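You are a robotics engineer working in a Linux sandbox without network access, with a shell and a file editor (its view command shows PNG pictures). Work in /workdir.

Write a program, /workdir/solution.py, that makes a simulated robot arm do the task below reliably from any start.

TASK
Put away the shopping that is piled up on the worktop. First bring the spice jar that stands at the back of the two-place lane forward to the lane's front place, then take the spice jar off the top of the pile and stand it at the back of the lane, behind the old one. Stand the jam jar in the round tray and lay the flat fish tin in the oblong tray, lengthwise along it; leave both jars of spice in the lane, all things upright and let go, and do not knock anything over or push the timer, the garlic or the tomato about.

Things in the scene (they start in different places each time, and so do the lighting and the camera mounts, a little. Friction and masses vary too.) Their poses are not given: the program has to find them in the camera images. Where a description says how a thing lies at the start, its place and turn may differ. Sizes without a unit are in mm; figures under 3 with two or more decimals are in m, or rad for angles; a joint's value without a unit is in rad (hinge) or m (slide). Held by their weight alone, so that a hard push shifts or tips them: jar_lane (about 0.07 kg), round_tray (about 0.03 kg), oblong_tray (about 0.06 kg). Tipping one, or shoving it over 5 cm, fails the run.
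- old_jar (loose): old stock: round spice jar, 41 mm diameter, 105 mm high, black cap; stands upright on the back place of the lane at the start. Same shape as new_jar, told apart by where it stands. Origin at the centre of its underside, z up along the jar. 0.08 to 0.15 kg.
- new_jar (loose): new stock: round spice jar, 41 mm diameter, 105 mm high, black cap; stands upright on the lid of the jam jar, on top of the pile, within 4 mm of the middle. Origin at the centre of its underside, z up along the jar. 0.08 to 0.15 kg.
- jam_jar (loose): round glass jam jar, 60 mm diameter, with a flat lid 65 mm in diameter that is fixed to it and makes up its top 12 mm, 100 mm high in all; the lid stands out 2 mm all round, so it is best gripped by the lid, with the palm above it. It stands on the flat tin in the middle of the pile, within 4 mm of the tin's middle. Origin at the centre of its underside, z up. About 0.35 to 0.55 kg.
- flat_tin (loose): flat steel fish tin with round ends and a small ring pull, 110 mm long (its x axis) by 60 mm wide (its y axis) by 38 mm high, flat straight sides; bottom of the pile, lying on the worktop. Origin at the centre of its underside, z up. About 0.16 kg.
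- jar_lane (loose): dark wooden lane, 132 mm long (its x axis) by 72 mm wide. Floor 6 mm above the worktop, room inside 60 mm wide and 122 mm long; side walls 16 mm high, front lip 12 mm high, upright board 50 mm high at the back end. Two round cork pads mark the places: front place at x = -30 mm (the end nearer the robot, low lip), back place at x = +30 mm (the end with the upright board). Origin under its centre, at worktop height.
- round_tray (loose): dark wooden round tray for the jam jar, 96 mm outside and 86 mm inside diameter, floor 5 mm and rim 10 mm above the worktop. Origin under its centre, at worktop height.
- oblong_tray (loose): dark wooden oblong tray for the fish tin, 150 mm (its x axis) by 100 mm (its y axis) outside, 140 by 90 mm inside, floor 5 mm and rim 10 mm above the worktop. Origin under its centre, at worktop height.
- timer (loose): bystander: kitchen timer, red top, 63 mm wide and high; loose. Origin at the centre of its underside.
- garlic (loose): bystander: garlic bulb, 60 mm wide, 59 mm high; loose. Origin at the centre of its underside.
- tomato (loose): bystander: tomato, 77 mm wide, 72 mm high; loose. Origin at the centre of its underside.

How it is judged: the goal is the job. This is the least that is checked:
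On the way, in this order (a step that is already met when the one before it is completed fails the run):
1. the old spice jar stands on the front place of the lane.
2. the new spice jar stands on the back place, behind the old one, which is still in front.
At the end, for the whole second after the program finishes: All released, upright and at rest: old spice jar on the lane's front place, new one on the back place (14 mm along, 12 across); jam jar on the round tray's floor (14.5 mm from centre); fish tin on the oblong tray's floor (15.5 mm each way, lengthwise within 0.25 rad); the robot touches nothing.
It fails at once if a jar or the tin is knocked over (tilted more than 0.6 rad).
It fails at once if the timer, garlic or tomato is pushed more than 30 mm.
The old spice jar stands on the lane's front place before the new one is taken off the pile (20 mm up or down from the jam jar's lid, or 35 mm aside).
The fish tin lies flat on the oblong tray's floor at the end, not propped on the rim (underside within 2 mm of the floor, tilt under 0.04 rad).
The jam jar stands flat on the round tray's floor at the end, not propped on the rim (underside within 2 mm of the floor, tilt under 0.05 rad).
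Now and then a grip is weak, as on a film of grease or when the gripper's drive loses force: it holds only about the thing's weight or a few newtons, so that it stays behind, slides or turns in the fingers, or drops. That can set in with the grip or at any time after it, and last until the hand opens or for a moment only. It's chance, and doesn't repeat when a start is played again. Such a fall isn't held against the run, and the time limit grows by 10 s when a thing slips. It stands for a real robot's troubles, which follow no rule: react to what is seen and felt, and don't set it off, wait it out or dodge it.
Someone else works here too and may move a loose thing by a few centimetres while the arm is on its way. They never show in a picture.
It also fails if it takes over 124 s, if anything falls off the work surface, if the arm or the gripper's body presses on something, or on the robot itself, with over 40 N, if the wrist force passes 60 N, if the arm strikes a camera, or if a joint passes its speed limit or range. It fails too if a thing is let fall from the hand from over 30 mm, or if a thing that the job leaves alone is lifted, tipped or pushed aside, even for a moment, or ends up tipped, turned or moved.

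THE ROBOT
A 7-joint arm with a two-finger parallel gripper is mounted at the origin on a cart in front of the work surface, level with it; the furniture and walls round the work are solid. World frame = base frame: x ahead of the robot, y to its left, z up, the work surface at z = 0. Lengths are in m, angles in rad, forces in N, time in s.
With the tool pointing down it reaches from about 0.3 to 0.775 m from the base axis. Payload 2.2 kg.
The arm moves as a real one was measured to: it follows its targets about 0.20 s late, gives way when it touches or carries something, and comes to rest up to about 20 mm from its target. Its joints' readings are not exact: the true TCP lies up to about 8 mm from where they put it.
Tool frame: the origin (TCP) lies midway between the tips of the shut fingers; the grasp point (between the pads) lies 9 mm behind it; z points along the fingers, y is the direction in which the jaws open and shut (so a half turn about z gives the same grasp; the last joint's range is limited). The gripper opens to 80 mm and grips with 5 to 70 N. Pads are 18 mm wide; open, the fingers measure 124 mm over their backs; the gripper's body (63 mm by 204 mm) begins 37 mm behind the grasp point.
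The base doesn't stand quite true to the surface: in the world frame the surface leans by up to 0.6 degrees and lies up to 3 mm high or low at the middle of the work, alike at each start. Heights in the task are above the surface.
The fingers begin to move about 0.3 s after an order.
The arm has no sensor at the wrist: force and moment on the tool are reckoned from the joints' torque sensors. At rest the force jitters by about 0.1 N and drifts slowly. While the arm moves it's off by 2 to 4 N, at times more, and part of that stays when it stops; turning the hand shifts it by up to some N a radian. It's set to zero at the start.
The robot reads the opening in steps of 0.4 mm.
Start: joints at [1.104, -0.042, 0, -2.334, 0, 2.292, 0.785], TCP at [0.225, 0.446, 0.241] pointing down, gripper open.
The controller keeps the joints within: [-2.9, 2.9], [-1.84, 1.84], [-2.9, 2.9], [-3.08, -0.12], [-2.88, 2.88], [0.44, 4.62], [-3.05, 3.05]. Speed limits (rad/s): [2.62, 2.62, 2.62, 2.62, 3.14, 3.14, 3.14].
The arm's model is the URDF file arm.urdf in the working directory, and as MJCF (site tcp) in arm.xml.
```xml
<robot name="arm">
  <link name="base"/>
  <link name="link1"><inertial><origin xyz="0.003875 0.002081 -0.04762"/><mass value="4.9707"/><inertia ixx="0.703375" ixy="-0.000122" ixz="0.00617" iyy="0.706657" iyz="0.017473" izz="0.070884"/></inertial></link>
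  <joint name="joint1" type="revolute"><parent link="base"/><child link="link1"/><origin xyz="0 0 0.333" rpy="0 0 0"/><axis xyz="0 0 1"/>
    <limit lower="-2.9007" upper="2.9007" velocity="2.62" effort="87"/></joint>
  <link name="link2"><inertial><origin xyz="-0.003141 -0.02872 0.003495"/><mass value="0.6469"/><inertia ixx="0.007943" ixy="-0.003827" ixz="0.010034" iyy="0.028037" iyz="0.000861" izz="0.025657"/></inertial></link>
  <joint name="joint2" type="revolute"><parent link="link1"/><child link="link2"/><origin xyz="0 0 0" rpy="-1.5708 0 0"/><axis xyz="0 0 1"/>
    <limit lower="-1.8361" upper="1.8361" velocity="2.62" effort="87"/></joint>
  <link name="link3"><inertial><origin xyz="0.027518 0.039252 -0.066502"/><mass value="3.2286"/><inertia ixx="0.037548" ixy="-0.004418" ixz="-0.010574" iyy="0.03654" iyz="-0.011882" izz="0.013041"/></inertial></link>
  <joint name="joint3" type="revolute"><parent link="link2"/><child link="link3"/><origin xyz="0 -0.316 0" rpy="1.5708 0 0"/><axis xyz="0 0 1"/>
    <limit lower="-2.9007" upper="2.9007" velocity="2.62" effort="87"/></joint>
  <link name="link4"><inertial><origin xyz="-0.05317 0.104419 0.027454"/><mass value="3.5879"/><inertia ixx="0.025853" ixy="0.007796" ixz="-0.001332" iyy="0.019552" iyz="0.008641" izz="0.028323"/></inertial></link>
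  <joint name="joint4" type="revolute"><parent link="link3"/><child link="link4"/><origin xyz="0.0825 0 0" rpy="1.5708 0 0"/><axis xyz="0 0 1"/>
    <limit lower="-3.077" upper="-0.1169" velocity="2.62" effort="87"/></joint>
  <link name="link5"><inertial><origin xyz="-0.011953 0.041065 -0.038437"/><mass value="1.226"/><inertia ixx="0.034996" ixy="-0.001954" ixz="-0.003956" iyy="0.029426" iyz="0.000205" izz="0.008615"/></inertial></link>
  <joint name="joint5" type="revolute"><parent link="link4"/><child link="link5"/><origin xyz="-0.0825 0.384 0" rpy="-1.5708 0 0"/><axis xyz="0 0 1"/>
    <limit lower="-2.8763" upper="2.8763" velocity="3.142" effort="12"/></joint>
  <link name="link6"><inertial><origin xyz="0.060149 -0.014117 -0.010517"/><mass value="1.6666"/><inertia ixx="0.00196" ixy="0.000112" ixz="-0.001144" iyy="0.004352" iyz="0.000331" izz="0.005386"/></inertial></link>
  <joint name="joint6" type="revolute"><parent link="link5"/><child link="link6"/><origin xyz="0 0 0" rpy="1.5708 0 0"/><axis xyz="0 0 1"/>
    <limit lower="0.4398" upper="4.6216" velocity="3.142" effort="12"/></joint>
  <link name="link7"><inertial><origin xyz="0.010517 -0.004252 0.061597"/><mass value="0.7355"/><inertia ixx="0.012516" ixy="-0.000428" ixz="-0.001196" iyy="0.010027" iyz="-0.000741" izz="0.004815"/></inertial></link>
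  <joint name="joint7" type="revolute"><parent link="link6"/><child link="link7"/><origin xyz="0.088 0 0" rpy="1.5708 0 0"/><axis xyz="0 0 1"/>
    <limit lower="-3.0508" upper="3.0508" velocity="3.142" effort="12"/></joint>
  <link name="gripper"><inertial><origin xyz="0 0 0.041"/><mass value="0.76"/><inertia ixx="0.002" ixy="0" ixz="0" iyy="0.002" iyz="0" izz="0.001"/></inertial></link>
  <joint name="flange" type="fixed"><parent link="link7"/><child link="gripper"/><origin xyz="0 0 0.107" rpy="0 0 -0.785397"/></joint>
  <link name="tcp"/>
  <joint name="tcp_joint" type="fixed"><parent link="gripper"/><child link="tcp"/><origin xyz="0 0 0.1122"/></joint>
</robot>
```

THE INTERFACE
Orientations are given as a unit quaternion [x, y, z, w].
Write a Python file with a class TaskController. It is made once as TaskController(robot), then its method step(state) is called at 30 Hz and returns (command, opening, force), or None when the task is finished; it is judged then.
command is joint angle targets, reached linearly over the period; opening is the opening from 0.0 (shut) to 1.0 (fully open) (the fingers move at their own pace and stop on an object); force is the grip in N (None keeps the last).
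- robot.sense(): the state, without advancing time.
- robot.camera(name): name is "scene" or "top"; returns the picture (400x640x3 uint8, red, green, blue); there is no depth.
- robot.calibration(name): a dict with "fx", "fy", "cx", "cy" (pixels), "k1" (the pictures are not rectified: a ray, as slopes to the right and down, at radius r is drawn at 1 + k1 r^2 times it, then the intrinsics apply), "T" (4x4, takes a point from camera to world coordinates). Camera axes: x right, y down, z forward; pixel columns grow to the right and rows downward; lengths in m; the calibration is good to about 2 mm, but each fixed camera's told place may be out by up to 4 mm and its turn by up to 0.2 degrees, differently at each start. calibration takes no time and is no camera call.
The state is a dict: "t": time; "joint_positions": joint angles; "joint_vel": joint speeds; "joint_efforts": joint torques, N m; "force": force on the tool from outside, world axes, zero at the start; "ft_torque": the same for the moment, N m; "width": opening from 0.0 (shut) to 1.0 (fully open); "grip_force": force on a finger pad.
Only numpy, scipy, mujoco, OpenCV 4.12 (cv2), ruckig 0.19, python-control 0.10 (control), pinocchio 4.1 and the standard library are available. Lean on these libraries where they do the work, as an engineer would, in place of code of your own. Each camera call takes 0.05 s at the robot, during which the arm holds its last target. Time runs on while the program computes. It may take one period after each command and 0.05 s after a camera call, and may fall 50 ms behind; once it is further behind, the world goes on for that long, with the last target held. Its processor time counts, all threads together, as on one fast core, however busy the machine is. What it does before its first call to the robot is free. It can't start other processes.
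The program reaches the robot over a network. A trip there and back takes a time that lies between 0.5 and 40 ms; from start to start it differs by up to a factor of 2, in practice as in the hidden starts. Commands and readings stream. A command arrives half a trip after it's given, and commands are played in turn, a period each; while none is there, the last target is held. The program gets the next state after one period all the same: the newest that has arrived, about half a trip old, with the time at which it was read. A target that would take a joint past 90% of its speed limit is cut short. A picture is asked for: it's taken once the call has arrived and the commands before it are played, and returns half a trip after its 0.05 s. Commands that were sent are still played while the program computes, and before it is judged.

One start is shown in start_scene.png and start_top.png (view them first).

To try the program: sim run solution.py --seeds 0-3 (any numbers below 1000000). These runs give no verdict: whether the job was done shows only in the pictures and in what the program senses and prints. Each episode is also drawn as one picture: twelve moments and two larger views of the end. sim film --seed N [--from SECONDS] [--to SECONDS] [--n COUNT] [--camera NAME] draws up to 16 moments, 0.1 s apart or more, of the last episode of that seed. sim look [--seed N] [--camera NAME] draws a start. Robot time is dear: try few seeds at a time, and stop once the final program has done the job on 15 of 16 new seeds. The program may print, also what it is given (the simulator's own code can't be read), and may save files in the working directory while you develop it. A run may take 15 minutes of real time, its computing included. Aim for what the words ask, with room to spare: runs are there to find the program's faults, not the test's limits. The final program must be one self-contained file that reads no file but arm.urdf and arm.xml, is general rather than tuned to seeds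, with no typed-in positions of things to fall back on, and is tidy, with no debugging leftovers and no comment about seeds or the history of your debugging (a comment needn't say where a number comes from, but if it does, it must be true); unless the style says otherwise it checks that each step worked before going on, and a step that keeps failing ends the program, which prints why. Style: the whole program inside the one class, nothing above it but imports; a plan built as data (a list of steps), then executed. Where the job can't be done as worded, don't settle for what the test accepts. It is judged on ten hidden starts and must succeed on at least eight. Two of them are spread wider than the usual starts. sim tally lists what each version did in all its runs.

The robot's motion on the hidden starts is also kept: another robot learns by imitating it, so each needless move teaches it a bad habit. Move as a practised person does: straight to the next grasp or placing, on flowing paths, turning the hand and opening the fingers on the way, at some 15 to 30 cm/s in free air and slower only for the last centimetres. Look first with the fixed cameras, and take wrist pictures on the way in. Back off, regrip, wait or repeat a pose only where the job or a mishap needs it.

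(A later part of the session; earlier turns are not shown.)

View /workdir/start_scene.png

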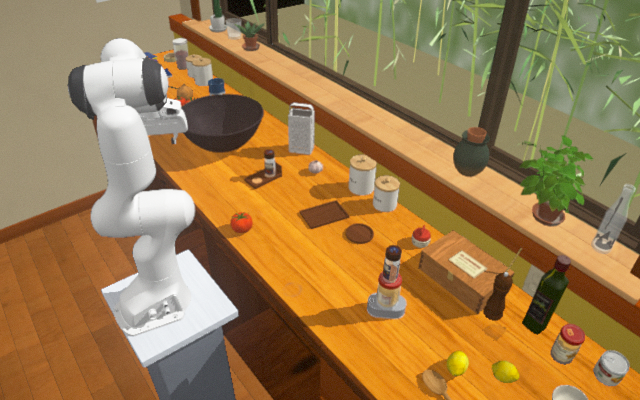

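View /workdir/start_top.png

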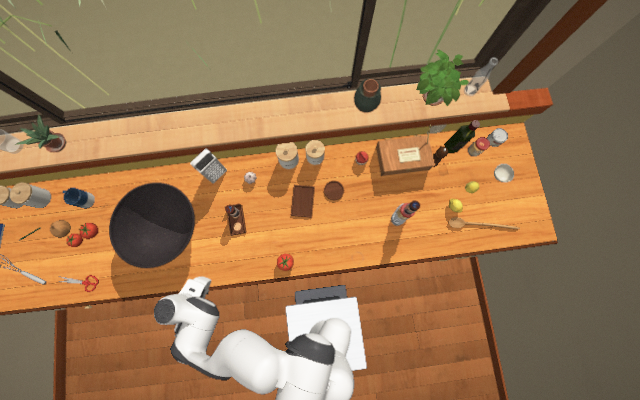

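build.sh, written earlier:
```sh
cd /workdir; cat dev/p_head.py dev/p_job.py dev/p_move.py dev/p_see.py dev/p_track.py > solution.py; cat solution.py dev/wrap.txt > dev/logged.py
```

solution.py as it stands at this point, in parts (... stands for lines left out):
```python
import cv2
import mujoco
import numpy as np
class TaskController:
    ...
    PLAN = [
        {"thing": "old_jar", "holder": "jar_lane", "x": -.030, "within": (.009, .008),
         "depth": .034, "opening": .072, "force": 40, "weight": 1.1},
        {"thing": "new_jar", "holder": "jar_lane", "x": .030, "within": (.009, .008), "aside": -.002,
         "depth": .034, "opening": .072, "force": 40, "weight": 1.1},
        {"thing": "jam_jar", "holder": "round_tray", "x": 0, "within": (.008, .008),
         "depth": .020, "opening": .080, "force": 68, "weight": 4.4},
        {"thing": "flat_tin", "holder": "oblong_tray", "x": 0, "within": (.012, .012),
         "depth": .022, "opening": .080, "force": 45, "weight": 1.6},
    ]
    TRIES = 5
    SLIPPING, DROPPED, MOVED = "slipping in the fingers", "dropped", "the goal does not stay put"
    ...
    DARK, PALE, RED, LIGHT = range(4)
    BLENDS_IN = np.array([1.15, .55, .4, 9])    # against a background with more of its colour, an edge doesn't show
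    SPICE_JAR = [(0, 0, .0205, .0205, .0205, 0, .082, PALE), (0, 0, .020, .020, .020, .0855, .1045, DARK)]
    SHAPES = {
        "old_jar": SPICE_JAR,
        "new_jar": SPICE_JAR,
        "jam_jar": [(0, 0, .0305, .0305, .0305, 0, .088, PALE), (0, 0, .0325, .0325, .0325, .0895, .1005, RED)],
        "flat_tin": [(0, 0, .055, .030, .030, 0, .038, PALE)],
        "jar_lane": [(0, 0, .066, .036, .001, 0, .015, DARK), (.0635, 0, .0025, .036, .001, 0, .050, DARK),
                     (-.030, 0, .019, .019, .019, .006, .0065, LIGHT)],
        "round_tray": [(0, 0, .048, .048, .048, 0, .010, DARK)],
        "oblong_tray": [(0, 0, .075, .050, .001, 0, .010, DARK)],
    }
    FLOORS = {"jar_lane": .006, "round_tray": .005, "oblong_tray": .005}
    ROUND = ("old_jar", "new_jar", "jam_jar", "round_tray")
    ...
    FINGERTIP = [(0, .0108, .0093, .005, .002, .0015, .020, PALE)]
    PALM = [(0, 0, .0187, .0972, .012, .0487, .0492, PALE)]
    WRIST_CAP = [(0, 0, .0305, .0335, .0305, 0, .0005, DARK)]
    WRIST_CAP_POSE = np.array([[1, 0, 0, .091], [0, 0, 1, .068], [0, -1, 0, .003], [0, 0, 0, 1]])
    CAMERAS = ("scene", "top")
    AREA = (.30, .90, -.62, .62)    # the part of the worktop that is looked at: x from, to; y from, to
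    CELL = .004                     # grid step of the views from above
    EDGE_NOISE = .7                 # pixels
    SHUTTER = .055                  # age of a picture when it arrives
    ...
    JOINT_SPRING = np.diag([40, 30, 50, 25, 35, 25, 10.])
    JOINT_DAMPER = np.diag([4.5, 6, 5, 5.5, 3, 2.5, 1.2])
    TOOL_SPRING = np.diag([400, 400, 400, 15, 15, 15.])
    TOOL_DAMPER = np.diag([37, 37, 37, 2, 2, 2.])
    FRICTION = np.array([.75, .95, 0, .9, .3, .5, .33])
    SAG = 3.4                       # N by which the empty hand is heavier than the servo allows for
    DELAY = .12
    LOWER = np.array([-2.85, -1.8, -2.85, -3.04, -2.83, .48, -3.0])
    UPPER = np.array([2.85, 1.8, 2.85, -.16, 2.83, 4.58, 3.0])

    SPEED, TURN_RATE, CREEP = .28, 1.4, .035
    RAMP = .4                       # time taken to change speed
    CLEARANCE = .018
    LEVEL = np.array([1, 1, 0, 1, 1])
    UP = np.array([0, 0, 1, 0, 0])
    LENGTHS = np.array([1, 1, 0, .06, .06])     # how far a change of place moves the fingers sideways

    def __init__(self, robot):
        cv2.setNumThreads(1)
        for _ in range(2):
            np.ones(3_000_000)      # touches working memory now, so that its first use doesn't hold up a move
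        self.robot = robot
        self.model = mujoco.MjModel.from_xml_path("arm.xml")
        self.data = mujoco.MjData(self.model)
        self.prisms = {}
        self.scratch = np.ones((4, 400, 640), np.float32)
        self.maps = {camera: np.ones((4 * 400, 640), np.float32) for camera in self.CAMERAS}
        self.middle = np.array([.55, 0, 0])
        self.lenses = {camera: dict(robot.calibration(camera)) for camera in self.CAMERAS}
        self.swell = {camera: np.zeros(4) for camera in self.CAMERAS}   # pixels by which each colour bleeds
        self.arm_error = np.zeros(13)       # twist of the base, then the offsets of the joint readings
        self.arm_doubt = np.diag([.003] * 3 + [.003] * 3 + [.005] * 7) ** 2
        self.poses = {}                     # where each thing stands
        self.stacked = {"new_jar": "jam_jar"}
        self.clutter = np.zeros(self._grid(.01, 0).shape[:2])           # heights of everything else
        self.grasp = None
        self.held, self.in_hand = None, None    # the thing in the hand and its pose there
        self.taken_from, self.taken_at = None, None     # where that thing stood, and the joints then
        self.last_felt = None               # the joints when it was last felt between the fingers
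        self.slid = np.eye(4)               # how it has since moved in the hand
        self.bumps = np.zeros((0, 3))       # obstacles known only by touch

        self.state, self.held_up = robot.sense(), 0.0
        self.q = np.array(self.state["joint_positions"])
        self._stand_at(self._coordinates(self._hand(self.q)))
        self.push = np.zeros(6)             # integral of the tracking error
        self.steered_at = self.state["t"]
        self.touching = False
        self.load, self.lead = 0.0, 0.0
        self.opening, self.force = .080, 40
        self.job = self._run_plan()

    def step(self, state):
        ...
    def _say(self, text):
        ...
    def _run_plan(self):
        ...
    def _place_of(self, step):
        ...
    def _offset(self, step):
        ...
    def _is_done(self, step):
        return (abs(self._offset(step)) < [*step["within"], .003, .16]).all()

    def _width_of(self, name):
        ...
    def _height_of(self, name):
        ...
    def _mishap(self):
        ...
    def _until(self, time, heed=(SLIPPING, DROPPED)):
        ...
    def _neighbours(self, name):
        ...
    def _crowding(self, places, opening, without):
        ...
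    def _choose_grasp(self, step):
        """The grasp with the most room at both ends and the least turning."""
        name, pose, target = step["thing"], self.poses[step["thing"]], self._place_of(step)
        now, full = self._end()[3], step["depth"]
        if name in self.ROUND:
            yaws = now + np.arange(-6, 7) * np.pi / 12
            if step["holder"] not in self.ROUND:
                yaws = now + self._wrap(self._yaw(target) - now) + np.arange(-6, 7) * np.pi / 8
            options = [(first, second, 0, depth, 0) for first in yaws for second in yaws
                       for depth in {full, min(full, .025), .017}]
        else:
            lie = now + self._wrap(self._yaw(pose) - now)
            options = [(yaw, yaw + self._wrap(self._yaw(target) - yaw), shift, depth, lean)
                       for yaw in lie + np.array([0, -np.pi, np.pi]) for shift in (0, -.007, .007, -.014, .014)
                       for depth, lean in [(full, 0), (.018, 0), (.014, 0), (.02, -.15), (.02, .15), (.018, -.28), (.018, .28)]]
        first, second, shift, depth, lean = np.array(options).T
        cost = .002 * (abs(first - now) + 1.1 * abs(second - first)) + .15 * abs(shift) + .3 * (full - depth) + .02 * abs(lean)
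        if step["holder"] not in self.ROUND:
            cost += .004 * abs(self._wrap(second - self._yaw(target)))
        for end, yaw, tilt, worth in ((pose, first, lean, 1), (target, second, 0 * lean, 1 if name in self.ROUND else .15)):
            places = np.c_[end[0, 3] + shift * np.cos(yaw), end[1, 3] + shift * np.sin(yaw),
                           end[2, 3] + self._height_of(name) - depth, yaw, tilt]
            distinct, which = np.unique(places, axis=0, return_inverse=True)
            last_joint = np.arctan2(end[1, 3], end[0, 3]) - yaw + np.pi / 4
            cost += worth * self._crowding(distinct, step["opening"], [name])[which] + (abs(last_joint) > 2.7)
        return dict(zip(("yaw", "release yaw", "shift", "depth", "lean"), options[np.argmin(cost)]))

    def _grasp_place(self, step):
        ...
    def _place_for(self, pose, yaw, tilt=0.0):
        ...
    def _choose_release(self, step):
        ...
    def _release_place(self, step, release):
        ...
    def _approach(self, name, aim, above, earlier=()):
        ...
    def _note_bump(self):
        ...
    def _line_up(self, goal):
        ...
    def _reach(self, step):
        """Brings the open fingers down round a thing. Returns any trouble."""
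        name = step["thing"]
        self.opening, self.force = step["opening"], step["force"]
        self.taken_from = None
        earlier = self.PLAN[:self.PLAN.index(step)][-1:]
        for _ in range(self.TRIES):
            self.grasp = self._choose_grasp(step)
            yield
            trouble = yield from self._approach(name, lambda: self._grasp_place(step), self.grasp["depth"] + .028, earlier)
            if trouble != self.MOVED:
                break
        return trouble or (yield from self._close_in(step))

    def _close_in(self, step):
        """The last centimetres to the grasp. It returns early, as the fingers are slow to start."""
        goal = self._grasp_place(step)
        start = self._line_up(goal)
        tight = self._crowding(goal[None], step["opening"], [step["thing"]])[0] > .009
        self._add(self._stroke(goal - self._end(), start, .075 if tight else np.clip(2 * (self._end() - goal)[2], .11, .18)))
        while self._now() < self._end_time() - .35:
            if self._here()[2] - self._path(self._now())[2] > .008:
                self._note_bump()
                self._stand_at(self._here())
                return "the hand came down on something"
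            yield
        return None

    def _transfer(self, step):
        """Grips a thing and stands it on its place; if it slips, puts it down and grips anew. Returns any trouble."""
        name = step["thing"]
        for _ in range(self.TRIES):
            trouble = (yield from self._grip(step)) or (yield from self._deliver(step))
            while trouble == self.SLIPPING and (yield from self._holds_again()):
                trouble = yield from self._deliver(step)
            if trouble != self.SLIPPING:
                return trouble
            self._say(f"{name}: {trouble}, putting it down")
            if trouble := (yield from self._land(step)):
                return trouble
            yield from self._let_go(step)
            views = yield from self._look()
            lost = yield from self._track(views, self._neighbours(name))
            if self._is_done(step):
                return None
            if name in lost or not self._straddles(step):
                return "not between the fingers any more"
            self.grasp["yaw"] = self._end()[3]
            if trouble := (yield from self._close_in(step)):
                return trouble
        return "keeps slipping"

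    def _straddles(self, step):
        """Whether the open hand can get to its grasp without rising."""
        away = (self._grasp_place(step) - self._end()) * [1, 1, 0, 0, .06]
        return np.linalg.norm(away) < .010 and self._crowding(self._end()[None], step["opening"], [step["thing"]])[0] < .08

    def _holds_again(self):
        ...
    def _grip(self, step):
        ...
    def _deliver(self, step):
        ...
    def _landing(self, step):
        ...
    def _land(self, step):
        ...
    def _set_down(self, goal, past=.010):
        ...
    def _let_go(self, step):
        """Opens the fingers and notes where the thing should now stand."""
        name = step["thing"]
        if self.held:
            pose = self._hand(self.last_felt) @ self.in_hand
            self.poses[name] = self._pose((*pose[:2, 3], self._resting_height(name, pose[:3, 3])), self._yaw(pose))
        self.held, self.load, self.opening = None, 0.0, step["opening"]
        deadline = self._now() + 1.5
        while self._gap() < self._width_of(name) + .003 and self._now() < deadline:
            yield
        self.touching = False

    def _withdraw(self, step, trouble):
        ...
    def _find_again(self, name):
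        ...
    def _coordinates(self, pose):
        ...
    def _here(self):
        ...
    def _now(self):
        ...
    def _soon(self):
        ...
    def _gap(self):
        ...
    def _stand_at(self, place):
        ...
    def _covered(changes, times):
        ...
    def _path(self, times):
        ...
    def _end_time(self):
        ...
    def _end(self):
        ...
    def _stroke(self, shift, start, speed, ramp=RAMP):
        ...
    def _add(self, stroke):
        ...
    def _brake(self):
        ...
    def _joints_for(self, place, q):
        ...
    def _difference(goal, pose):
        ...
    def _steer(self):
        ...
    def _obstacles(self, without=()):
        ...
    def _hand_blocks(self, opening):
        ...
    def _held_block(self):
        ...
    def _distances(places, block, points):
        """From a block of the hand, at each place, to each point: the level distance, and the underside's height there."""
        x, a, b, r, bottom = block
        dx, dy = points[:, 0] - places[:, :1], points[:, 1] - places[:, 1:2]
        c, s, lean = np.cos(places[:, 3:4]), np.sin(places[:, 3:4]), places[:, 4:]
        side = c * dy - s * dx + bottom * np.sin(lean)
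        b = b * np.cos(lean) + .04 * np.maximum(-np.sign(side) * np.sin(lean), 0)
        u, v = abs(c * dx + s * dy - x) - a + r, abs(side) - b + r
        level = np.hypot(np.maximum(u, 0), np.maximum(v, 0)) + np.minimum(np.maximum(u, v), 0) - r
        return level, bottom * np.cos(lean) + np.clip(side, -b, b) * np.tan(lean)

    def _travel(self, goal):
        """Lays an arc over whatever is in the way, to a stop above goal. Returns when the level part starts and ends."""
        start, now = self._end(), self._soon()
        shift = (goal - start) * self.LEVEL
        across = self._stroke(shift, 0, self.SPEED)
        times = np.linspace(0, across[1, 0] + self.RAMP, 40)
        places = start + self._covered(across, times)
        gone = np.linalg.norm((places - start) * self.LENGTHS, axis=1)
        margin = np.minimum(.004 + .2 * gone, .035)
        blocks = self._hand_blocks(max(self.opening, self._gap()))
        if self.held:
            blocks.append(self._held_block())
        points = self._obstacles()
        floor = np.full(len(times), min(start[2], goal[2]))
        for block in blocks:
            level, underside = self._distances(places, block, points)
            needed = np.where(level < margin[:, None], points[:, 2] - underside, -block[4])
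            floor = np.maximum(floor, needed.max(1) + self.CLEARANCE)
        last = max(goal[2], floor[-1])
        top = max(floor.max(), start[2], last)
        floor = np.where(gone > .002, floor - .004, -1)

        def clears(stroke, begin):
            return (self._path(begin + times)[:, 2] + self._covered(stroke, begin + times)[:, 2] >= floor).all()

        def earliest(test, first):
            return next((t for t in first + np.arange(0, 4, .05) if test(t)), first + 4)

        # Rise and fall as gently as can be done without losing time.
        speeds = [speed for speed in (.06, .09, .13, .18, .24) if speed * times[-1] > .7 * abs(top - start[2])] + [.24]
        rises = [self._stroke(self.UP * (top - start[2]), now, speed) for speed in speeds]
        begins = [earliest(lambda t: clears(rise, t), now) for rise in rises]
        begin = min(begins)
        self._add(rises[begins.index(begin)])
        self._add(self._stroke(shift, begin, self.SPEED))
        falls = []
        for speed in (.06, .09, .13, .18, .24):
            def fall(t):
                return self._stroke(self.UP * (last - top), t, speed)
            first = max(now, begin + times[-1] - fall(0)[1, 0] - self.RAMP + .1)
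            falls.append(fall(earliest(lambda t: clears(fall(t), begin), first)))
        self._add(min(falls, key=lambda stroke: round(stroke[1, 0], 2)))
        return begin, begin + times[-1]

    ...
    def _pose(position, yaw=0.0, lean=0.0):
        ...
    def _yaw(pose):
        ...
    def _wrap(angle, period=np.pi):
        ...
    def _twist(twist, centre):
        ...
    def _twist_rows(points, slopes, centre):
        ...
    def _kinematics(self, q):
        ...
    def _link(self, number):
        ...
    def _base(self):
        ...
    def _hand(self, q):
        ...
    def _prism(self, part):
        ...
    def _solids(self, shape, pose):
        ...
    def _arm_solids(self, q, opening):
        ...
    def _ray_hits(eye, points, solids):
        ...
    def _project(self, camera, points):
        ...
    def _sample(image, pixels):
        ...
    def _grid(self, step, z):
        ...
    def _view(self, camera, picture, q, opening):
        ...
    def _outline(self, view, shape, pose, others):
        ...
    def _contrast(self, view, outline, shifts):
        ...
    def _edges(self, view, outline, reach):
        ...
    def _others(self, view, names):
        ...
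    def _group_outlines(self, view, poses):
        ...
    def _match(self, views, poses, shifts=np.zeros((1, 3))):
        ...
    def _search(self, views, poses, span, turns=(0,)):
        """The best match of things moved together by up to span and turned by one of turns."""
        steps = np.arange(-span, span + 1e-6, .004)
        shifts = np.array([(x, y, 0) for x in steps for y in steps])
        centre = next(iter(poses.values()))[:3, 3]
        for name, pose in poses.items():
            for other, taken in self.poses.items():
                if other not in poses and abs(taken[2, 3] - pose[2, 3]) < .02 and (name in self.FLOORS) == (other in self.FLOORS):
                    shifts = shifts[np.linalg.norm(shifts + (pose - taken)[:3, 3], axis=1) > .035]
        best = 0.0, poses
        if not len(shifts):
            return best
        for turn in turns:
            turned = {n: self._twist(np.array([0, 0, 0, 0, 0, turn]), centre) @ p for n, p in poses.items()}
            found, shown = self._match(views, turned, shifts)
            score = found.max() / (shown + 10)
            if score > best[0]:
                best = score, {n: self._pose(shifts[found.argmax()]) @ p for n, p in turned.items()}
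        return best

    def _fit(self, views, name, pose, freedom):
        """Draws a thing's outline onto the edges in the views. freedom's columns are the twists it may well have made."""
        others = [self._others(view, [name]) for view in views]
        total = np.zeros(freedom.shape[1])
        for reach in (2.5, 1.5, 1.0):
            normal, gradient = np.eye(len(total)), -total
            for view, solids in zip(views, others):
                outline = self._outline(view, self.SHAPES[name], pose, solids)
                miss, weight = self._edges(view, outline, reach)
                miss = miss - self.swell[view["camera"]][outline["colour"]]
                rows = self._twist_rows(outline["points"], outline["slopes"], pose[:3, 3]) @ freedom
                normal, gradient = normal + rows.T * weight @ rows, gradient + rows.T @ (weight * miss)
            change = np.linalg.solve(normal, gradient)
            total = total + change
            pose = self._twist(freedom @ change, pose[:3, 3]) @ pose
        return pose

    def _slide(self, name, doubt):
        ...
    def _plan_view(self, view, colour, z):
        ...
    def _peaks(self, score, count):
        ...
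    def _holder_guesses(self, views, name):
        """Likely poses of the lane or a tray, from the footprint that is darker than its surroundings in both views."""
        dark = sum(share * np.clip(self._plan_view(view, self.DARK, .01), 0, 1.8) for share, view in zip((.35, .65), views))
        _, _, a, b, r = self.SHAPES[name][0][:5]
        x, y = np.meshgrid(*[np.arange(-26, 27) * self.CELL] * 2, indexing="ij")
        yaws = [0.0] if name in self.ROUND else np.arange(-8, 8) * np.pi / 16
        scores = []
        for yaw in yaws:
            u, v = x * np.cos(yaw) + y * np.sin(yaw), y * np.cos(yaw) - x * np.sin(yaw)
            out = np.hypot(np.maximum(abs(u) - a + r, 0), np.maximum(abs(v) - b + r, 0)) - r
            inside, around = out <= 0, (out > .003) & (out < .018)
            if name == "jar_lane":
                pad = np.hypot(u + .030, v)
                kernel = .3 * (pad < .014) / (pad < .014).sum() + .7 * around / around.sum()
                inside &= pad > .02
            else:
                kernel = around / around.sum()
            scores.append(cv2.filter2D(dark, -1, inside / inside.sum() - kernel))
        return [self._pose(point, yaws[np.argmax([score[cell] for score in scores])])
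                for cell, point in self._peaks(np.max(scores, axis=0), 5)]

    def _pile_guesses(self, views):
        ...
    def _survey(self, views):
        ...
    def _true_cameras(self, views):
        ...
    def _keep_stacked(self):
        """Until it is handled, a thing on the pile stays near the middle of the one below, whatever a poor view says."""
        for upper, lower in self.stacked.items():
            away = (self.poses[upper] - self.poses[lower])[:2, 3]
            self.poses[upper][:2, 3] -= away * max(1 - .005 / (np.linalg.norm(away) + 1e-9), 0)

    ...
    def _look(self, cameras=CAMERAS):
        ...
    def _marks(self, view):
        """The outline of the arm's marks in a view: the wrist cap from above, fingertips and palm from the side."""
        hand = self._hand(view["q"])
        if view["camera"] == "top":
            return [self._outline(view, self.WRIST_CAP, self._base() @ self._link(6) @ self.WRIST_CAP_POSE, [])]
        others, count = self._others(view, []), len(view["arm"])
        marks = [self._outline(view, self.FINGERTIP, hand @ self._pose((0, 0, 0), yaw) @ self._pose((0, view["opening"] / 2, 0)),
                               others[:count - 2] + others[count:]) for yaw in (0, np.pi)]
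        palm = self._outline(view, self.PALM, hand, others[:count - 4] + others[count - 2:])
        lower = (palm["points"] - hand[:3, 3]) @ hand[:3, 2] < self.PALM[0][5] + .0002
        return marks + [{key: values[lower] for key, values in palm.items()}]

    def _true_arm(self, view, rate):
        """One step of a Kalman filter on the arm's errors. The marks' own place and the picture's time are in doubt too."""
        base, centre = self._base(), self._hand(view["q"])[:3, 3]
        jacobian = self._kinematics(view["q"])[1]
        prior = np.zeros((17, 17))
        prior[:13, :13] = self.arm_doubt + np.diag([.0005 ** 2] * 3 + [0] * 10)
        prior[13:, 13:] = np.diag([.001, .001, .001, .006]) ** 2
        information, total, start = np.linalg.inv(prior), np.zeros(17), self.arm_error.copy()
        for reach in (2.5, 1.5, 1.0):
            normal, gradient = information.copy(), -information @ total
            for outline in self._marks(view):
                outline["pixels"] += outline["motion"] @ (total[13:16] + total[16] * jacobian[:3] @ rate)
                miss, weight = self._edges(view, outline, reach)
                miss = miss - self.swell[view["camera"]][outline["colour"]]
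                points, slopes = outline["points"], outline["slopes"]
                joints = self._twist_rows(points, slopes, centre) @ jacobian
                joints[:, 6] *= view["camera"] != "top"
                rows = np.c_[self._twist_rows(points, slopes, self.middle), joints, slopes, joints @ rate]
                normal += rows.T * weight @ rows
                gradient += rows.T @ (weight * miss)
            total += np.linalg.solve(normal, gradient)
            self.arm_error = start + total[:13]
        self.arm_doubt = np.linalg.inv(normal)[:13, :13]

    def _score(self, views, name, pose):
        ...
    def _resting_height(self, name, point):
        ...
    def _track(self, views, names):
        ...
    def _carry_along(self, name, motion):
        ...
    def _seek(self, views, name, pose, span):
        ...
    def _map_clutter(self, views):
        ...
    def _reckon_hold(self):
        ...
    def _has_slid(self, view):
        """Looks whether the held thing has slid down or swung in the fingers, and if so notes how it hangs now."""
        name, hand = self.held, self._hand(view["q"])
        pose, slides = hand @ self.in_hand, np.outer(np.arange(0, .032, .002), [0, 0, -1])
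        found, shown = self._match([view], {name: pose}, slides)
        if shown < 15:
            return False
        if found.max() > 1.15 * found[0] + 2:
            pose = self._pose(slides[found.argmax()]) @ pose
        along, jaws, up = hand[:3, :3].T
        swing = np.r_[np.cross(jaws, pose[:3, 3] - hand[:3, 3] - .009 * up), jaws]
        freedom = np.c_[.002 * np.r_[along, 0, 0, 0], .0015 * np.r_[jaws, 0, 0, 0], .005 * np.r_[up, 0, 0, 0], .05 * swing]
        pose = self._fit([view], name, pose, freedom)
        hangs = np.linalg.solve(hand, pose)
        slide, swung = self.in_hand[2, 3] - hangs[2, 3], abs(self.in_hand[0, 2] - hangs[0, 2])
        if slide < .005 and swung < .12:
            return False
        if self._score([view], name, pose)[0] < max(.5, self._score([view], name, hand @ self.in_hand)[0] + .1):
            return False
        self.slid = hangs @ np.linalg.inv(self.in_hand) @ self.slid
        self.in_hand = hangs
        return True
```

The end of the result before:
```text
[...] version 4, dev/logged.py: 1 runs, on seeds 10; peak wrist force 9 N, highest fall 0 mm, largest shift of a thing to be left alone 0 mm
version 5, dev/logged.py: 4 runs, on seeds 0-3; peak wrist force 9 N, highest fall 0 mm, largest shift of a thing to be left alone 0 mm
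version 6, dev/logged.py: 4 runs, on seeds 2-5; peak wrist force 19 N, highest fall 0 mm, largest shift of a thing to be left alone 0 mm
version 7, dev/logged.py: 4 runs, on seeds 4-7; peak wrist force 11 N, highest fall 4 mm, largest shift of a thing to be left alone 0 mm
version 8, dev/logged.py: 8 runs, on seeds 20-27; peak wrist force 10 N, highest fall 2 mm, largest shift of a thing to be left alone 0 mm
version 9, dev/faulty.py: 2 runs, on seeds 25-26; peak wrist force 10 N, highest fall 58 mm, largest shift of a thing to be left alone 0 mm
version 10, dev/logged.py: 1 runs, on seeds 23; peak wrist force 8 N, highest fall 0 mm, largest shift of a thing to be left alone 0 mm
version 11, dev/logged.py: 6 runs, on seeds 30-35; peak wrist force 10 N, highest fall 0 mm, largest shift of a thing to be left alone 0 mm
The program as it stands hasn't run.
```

```bash
cd /workdir && sed -n 118,180p dev/p_job.py; awk 'length>120{print FILENAME": "FNR": "length}' solution.py
```

```text
            yaw += self._wrap(self._yaw(pose) - yaw)
        point = self._pose(pose[:3, 3], yaw) @ [grasp["shift"], 0, self._height_of(name) - grasp["depth"], 1]
        return np.r_[point[:3], yaw, grasp["lean"]]

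    def _place_for(self, pose, yaw, tilt=0.0):
        """The hand's place for standing the held thing at a pose. With a tilt, it is set on one edge and tips flat."""
        edge = np.array([0, -np.sign(tilt) * self._width_of(self.held) / 2, 0])
        origin = self._pose(pose[:3, 3], yaw) @ self._pose(edge, 0, tilt) @ np.r_[-edge, 1]
        lean = tilt - np.arcsin(self.in_hand[2, 1])
        return np.r_[(origin - self._pose((0, 0, 0), yaw, lean) @ self.in_hand[:, 3])[:3], yaw, lean]

    def _choose_release(self, step):
        """How the held thing is to be set down, as (x, y, turn, tilt): the tin may go aside and tilt to make room."""
        if self.held in self.ROUND:
            return step.get("aside", 0), 0, 0, 0
        # Tipping flat slides the tin towards its low side, which leaves less of the tray's room to go aside in.
        options = [(x, y, turn, tilt) for x in (0, -.006, .006) for y in (0, -.003, .003, -.007, .007)
                   for turn in (0, -.07, .07) for tilt in (0, -.12, .12, -.24, .24, -.36, .36)
                   if abs(y) + .05 * abs(turn) + .017 * abs(tilt) < .0075]
        places = np.array([self._release_place(step, option) for option in options])
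        cost = self._crowding(places, step["opening"], [step["holder"]]) + abs(np.array(options)) @ [.3, .4, .025, .025]
        return options[np.argmin(cost + (abs(places[:, 4]) > .4))]

    def _release_place(self, step, release):
        x, y, turn, tilt = release
        target, yaw = self._place_of(step), self.grasp["release yaw"]
        if self.held not in self.ROUND:
            yaw += self._wrap(self._yaw(target) - yaw) + turn
        return self._place_for(target @ self._pose((x, y, 0)), yaw, tilt)

    def _approach(self, name, aim, above, earlier=()):
        """Sets off for a height above aim(), watching the named thing and earlier steps' work. Returns any trouble."""
        goal = aim()
        begin, end = self._travel(goal + self.UP * above)
        last = max(end - .75, self._end_time() - .85)
        moments = [*np.arange(last - .8, begin + .3, -.8)[::-1], last]
        if self.held and np.linalg.norm((goal - self._here())[:2]) < .08:
            moments = []    # a short hop goes by the look that came just before it
        lost = []
        for moment in moments:
            if trouble := (yield from self._until(moment)):
                return trouble
            views = yield from self._look()
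            if self.held and (self._has_slid(views[0]) or self._mishap()):
                return self._mishap() or self.SLIPPING
            yield
            watched = [name] + [step["thing"] for step in earlier]
            lost = yield from self._track(views, {other for thing in watched for other in self._neighbours(thing)})
            if not all(map(self._is_done, earlier)):
                return "the step before has come undone"
            change = np.linalg.norm((aim() - goal) * self.LENGTHS)
            if change > .012:
                self._say(f"{name} has moved by {1000 * change:.0f} mm")
                if self._end_time() > self._soon() + self.RAMP:
                    self._brake()
                return self.MOVED
        if trouble := (yield from self._until(self._end_time() - .5)):
            return trouble
        while self._now() < self._end_time() + .3 and np.linalg.norm((self._here() - self._path(self._now()))[:2]) > .006:
            yield
        return f"{name} is not where it was" if name in lost else None

    def _note_bump(self):
solution.py: 220: 128
solution.py: 222: 127
solution.py: 225: 124
solution.py: 295: 122
solution.py: 322: 123
solution.py: 332: 125
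solution.py: 368: 123
solution.py: 665: 123
solution.py: 676: 121
solution.py: 970: 130
solution.py: 984: 122
solution.py: 1018: 124
solution.py: 1105: 121
solution.py: 1136: 129
solution.py: 1143: 124
solution.py: 1284: 123
```

```bash
cd /workdir && cp solution.py dev/before_tidy.py && cat > /tmp/tidy.py <<'EOF'
exec(open('dev/ed.py').read())
sub(H,'''    LEVEL = np.array([1, 1, 0, 1, 1])
''','''    LEVEL = np.array([1, 1, 0, 1, 1])           # picks all but the height out of a place of the hand
''')
sub(H,'''        self.stacked = {"new_jar": "jam_jar"}
''','''        self.stacked = {"new_jar": "jam_jar"}   # what stands in the middle of what, until it is handled
''')
sub(H,'''        self.state, self.held_up = robot.sense(), 0.0
''','''        self.state = robot.sense()
        self.held_up = 0.0                  # time for which no commands were sent
''')
sub(H,'''        self.touching = False
        self.load, self.lead = 0.0, 0.0
''','''        self.touching = False               # the held thing stands on something, so errors aren't fought
        self.load = 0.0                     # weight carried, N
        self.lead = 0.0                     # time by which the next target is set ahead
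''')
sub(J,'.003, .16]','.003, .14]')
sub(J,'''            options = [(yaw, yaw + self._wrap(self._yaw(target) - yaw), shift, depth, lean)
                       for yaw in lie + np.array([0, -np.pi, np.pi]) for shift in (0, -.007, .007, -.014, .014)
                       for depth, lean in [(full, 0), (.018, 0), (.014, 0), (.02, -.15), (.02, .15), (.018, -.28), (.018, .28)]]
''','''            holds = [(full, 0), (.018, 0), (.014, 0), (.02, -.15), (.02, .15), (.018, -.28), (.018, .28)]
            options = [(yaw, yaw + self._wrap(self._yaw(target) - yaw), shift, depth, lean)
                       for yaw in lie + np.array([0, -np.pi, np.pi]) for shift in (0, -.007, .007, -.014, .014)
                       for depth, lean in holds]
''')
sub(J,'''        cost = .002 * (abs(first - now) + 1.1 * abs(second - first)) + .15 * abs(shift) + .3 * (full - depth) + .02 * abs(lean)
''','''        cost = (.002 * (abs(first - now) + 1.1 * abs(second - first))
                + .15 * abs(shift) + .3 * (full - depth) + .02 * abs(lean))
''')
sub(J,'''        for end, yaw, tilt, worth in ((pose, first, lean, 1), (target, second, 0 * lean, 1 if name in self.ROUND else .15)):
''','''        ends = (pose, first, lean, 1), (target, second, 0 * lean, 1 if name in self.ROUND else .15)
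        for end, yaw, tilt, worth in ends:
''')
sub(J,'''        while self._now() < self._end_time() + .3 and np.linalg.norm((self._here() - self._path(self._now()))[:2]) > .006:
''','''        while (self._now() < self._end_time() + .3
               and np.linalg.norm((self._here() - self._path(self._now()))[:2]) > .006):
''')
sub(J,'''            trouble = yield from self._approach(name, lambda: self._grasp_place(step), self.grasp["depth"] + .028, earlier)
''','''            above = self.grasp["depth"] + .028
            trouble = yield from self._approach(name, lambda: self._grasp_place(step), above, earlier)
''')
sub(J,'''        self._add(self._stroke(goal - self._end(), start, .075 if tight else np.clip(2 * (self._end() - goal)[2], .11, .18)))
''','''        speed = .075 if tight else np.clip(2 * (self._end() - goal)[2], .11, .18)
        self._add(self._stroke(goal - self._end(), start, speed))
''')
sub(J,'''            while trouble == self.SLIPPING and (yield from self._holds_again()):
                trouble = yield from self._deliver(step)
''','''            for _ in range(self.TRIES):
                if trouble != self.SLIPPING or not (yield from self._holds_again()):
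                    break
                trouble = yield from self._deliver(step)
''')
sub(J,'''        return np.linalg.norm(away) < .010 and self._crowding(self._end()[None], step["opening"], [step["thing"]])[0] < .08
''','''        return (np.linalg.norm(away) < .010
                and self._crowding(self._end()[None], step["opening"], [step["thing"]])[0] < .08)
''')
sub(M,'''"""From a block of the hand, at each place, to each point: the level distance, and the underside's height there."""''',
 '''"""From a block of the hand, at each place, to each point: the level distance and the underside's height."""''')
sub(M,'''"""Lays an arc over whatever is in the way, to a stop above goal. Returns when the level part starts and ends."""''',
 '''"""Lays an arc to goal over whatever is in the way. Returns the times at which its level part starts and ends."""'''.replace("the times at which","when"))
sub(S,'''                if other not in poses and abs(taken[2, 3] - pose[2, 3]) < .02 and (name in self.FLOORS) == (other in self.FLOORS):
''','''                same_kind = (name in self.FLOORS) == (other in self.FLOORS)
                if other not in poses and same_kind and abs(taken[2, 3] - pose[2, 3]) < .02:
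''')
sub(S,'''"""Draws a thing's outline onto the edges in the views. freedom's columns are the twists it may well have made."""''',
 '''"""Draws a thing's outline onto the edges in the views. freedom's columns are its likely twists."""''')
sub(S,'''        dark = sum(share * np.clip(self._plan_view(view, self.DARK, .01), 0, 1.8) for share, view in zip((.35, .65), views))
''','''        dark = sum(share * np.clip(self._plan_view(view, self.DARK, .01), 0, 1.8)
                   for share, view in zip((.35, .65), views))
''')
sub(S,'''"""Until it is handled, a thing on the pile stays near the middle of the one below, whatever a poor view says."""''',
 '''"""Keeps a thing on the pile near the middle of the one below, whatever a poor view says."""''')
sub(T,'''        marks = [self._outline(view, self.FINGERTIP, hand @ self._pose((0, 0, 0), yaw) @ self._pose((0, view["opening"] / 2, 0)),
                               others[:count - 2] + others[count:]) for yaw in (0, np.pi)]
''','''        tips = [hand @ self._pose((0, 0, 0), yaw) @ self._pose((0, view["opening"] / 2, 0)) for yaw in (0, np.pi)]
        marks = [self._outline(view, self.FINGERTIP, tip, others[:count - 2] + others[count:]) for tip in tips]
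''')
sub(T,'''"""One step of a Kalman filter on the arm's errors. The marks' own place and the picture's time are in doubt too."""
        base, centre = self._base(), self._hand(view["q"])[:3, 3]''','''"""One step of a Kalman filter on the arm's errors. The marks' place and the picture's time are in doubt too."""
        centre = self._hand(view["q"])[:3, 3]''')
sub(T,'''        freedom = np.c_[.002 * np.r_[along, 0, 0, 0], .0015 * np.r_[jaws, 0, 0, 0], .005 * np.r_[up, 0, 0, 0], .05 * swing]
''','''        freedom = np.c_[.002 * np.r_[along, 0, 0, 0], .0015 * np.r_[jaws, 0, 0, 0],
                        .005 * np.r_[up, 0, 0, 0], .05 * swing]
''')
EOF
python /tmp/tidy.py && sh dev/build.sh && awk 'length>120{print FILENAME": "FNR": "length}' solution.py; python -m py_compile solution.py; python -m pyflakes solution.py 2>&1 | head; OMP_NUM_THREADS=1 sim run solution.py --seeds 100-103
```

```text
seed 100: ran (32.28 s, 0.43 s of it while the program computed)
  peaks (forces smoothed over 0.04 s; joint_speed as a share of its limit): {'wrist_N': 7.83, 'joint_speed': 0.44}
  printed:
     31.0 s: all put away; off their places by (along, across, mm): old_jar [ 1.5 -0.1], new_jar [-0.9  0.4], jam_jar [-1.  -2.6], flat_tin [ 0.2 -3.1]
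seed 101: ran (37.52 s, 0.32 s of it while the program computed)
  peaks (forces smoothed over 0.04 s; joint_speed as a share of its limit): {'wrist_N': 9.09, 'joint_speed': 0.32}
  printed:
     36.2 s: all put away; off their places by (along, across, mm): old_jar [1.3 0.9], new_jar [1.6 1.2], jam_jar [-2.1 -0.4], flat_tin [ 0.7 -0.8]
seed 102: ran (30.78 s, 0.41 s of it while the program computed)
  peaks (forces smoothed over 0.04 s; joint_speed as a share of its limit): {'wrist_N': 8.58, 'joint_speed': 0.64}; upsets: ['round_tray was moved 26 mm at 2.9 s']
  printed:
     29.5 s: all put away; off their places by (along, across, mm): old_jar [0.3 1.2], new_jar [ 0.1 -0.6], jam_jar [-0.5 -1. ], flat_tin [ 3.8 -1.3]
seed 103: ran (34.33 s, 0.51 s of it while the program computed)
  peaks (forces smoothed over 0.04 s; joint_speed as a share of its limit): {'wrist_N': 9.03, 'joint_speed': 0.37}; upsets: ['round_tray was moved 18 mm at 7.1 s']
  printed:
     33.0 s: all put away; off their places by (along, across, mm): old_jar [-0.6  1.1], new_jar [-2.3  1.7], jam_jar [0.4 0.4], flat_tin [ 3.3 -2.1]
seed 100 drawn, picture: /workdir/pics/film_51_100.png
seed 101 drawn, picture: /workdir/pics/film_51_101.png
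seed 102 drawn, picture: /workdir/pics/film_51_102.png
seed 103 drawn, picture: /workdir/pics/film_51_103.png
4 run
```

View /workdir/pics/film_51_100.png

View /workdir/pics/film_51_101.png

View /workdir/pics/film_51_102.png

View /workdir/pics/film_51_103.png

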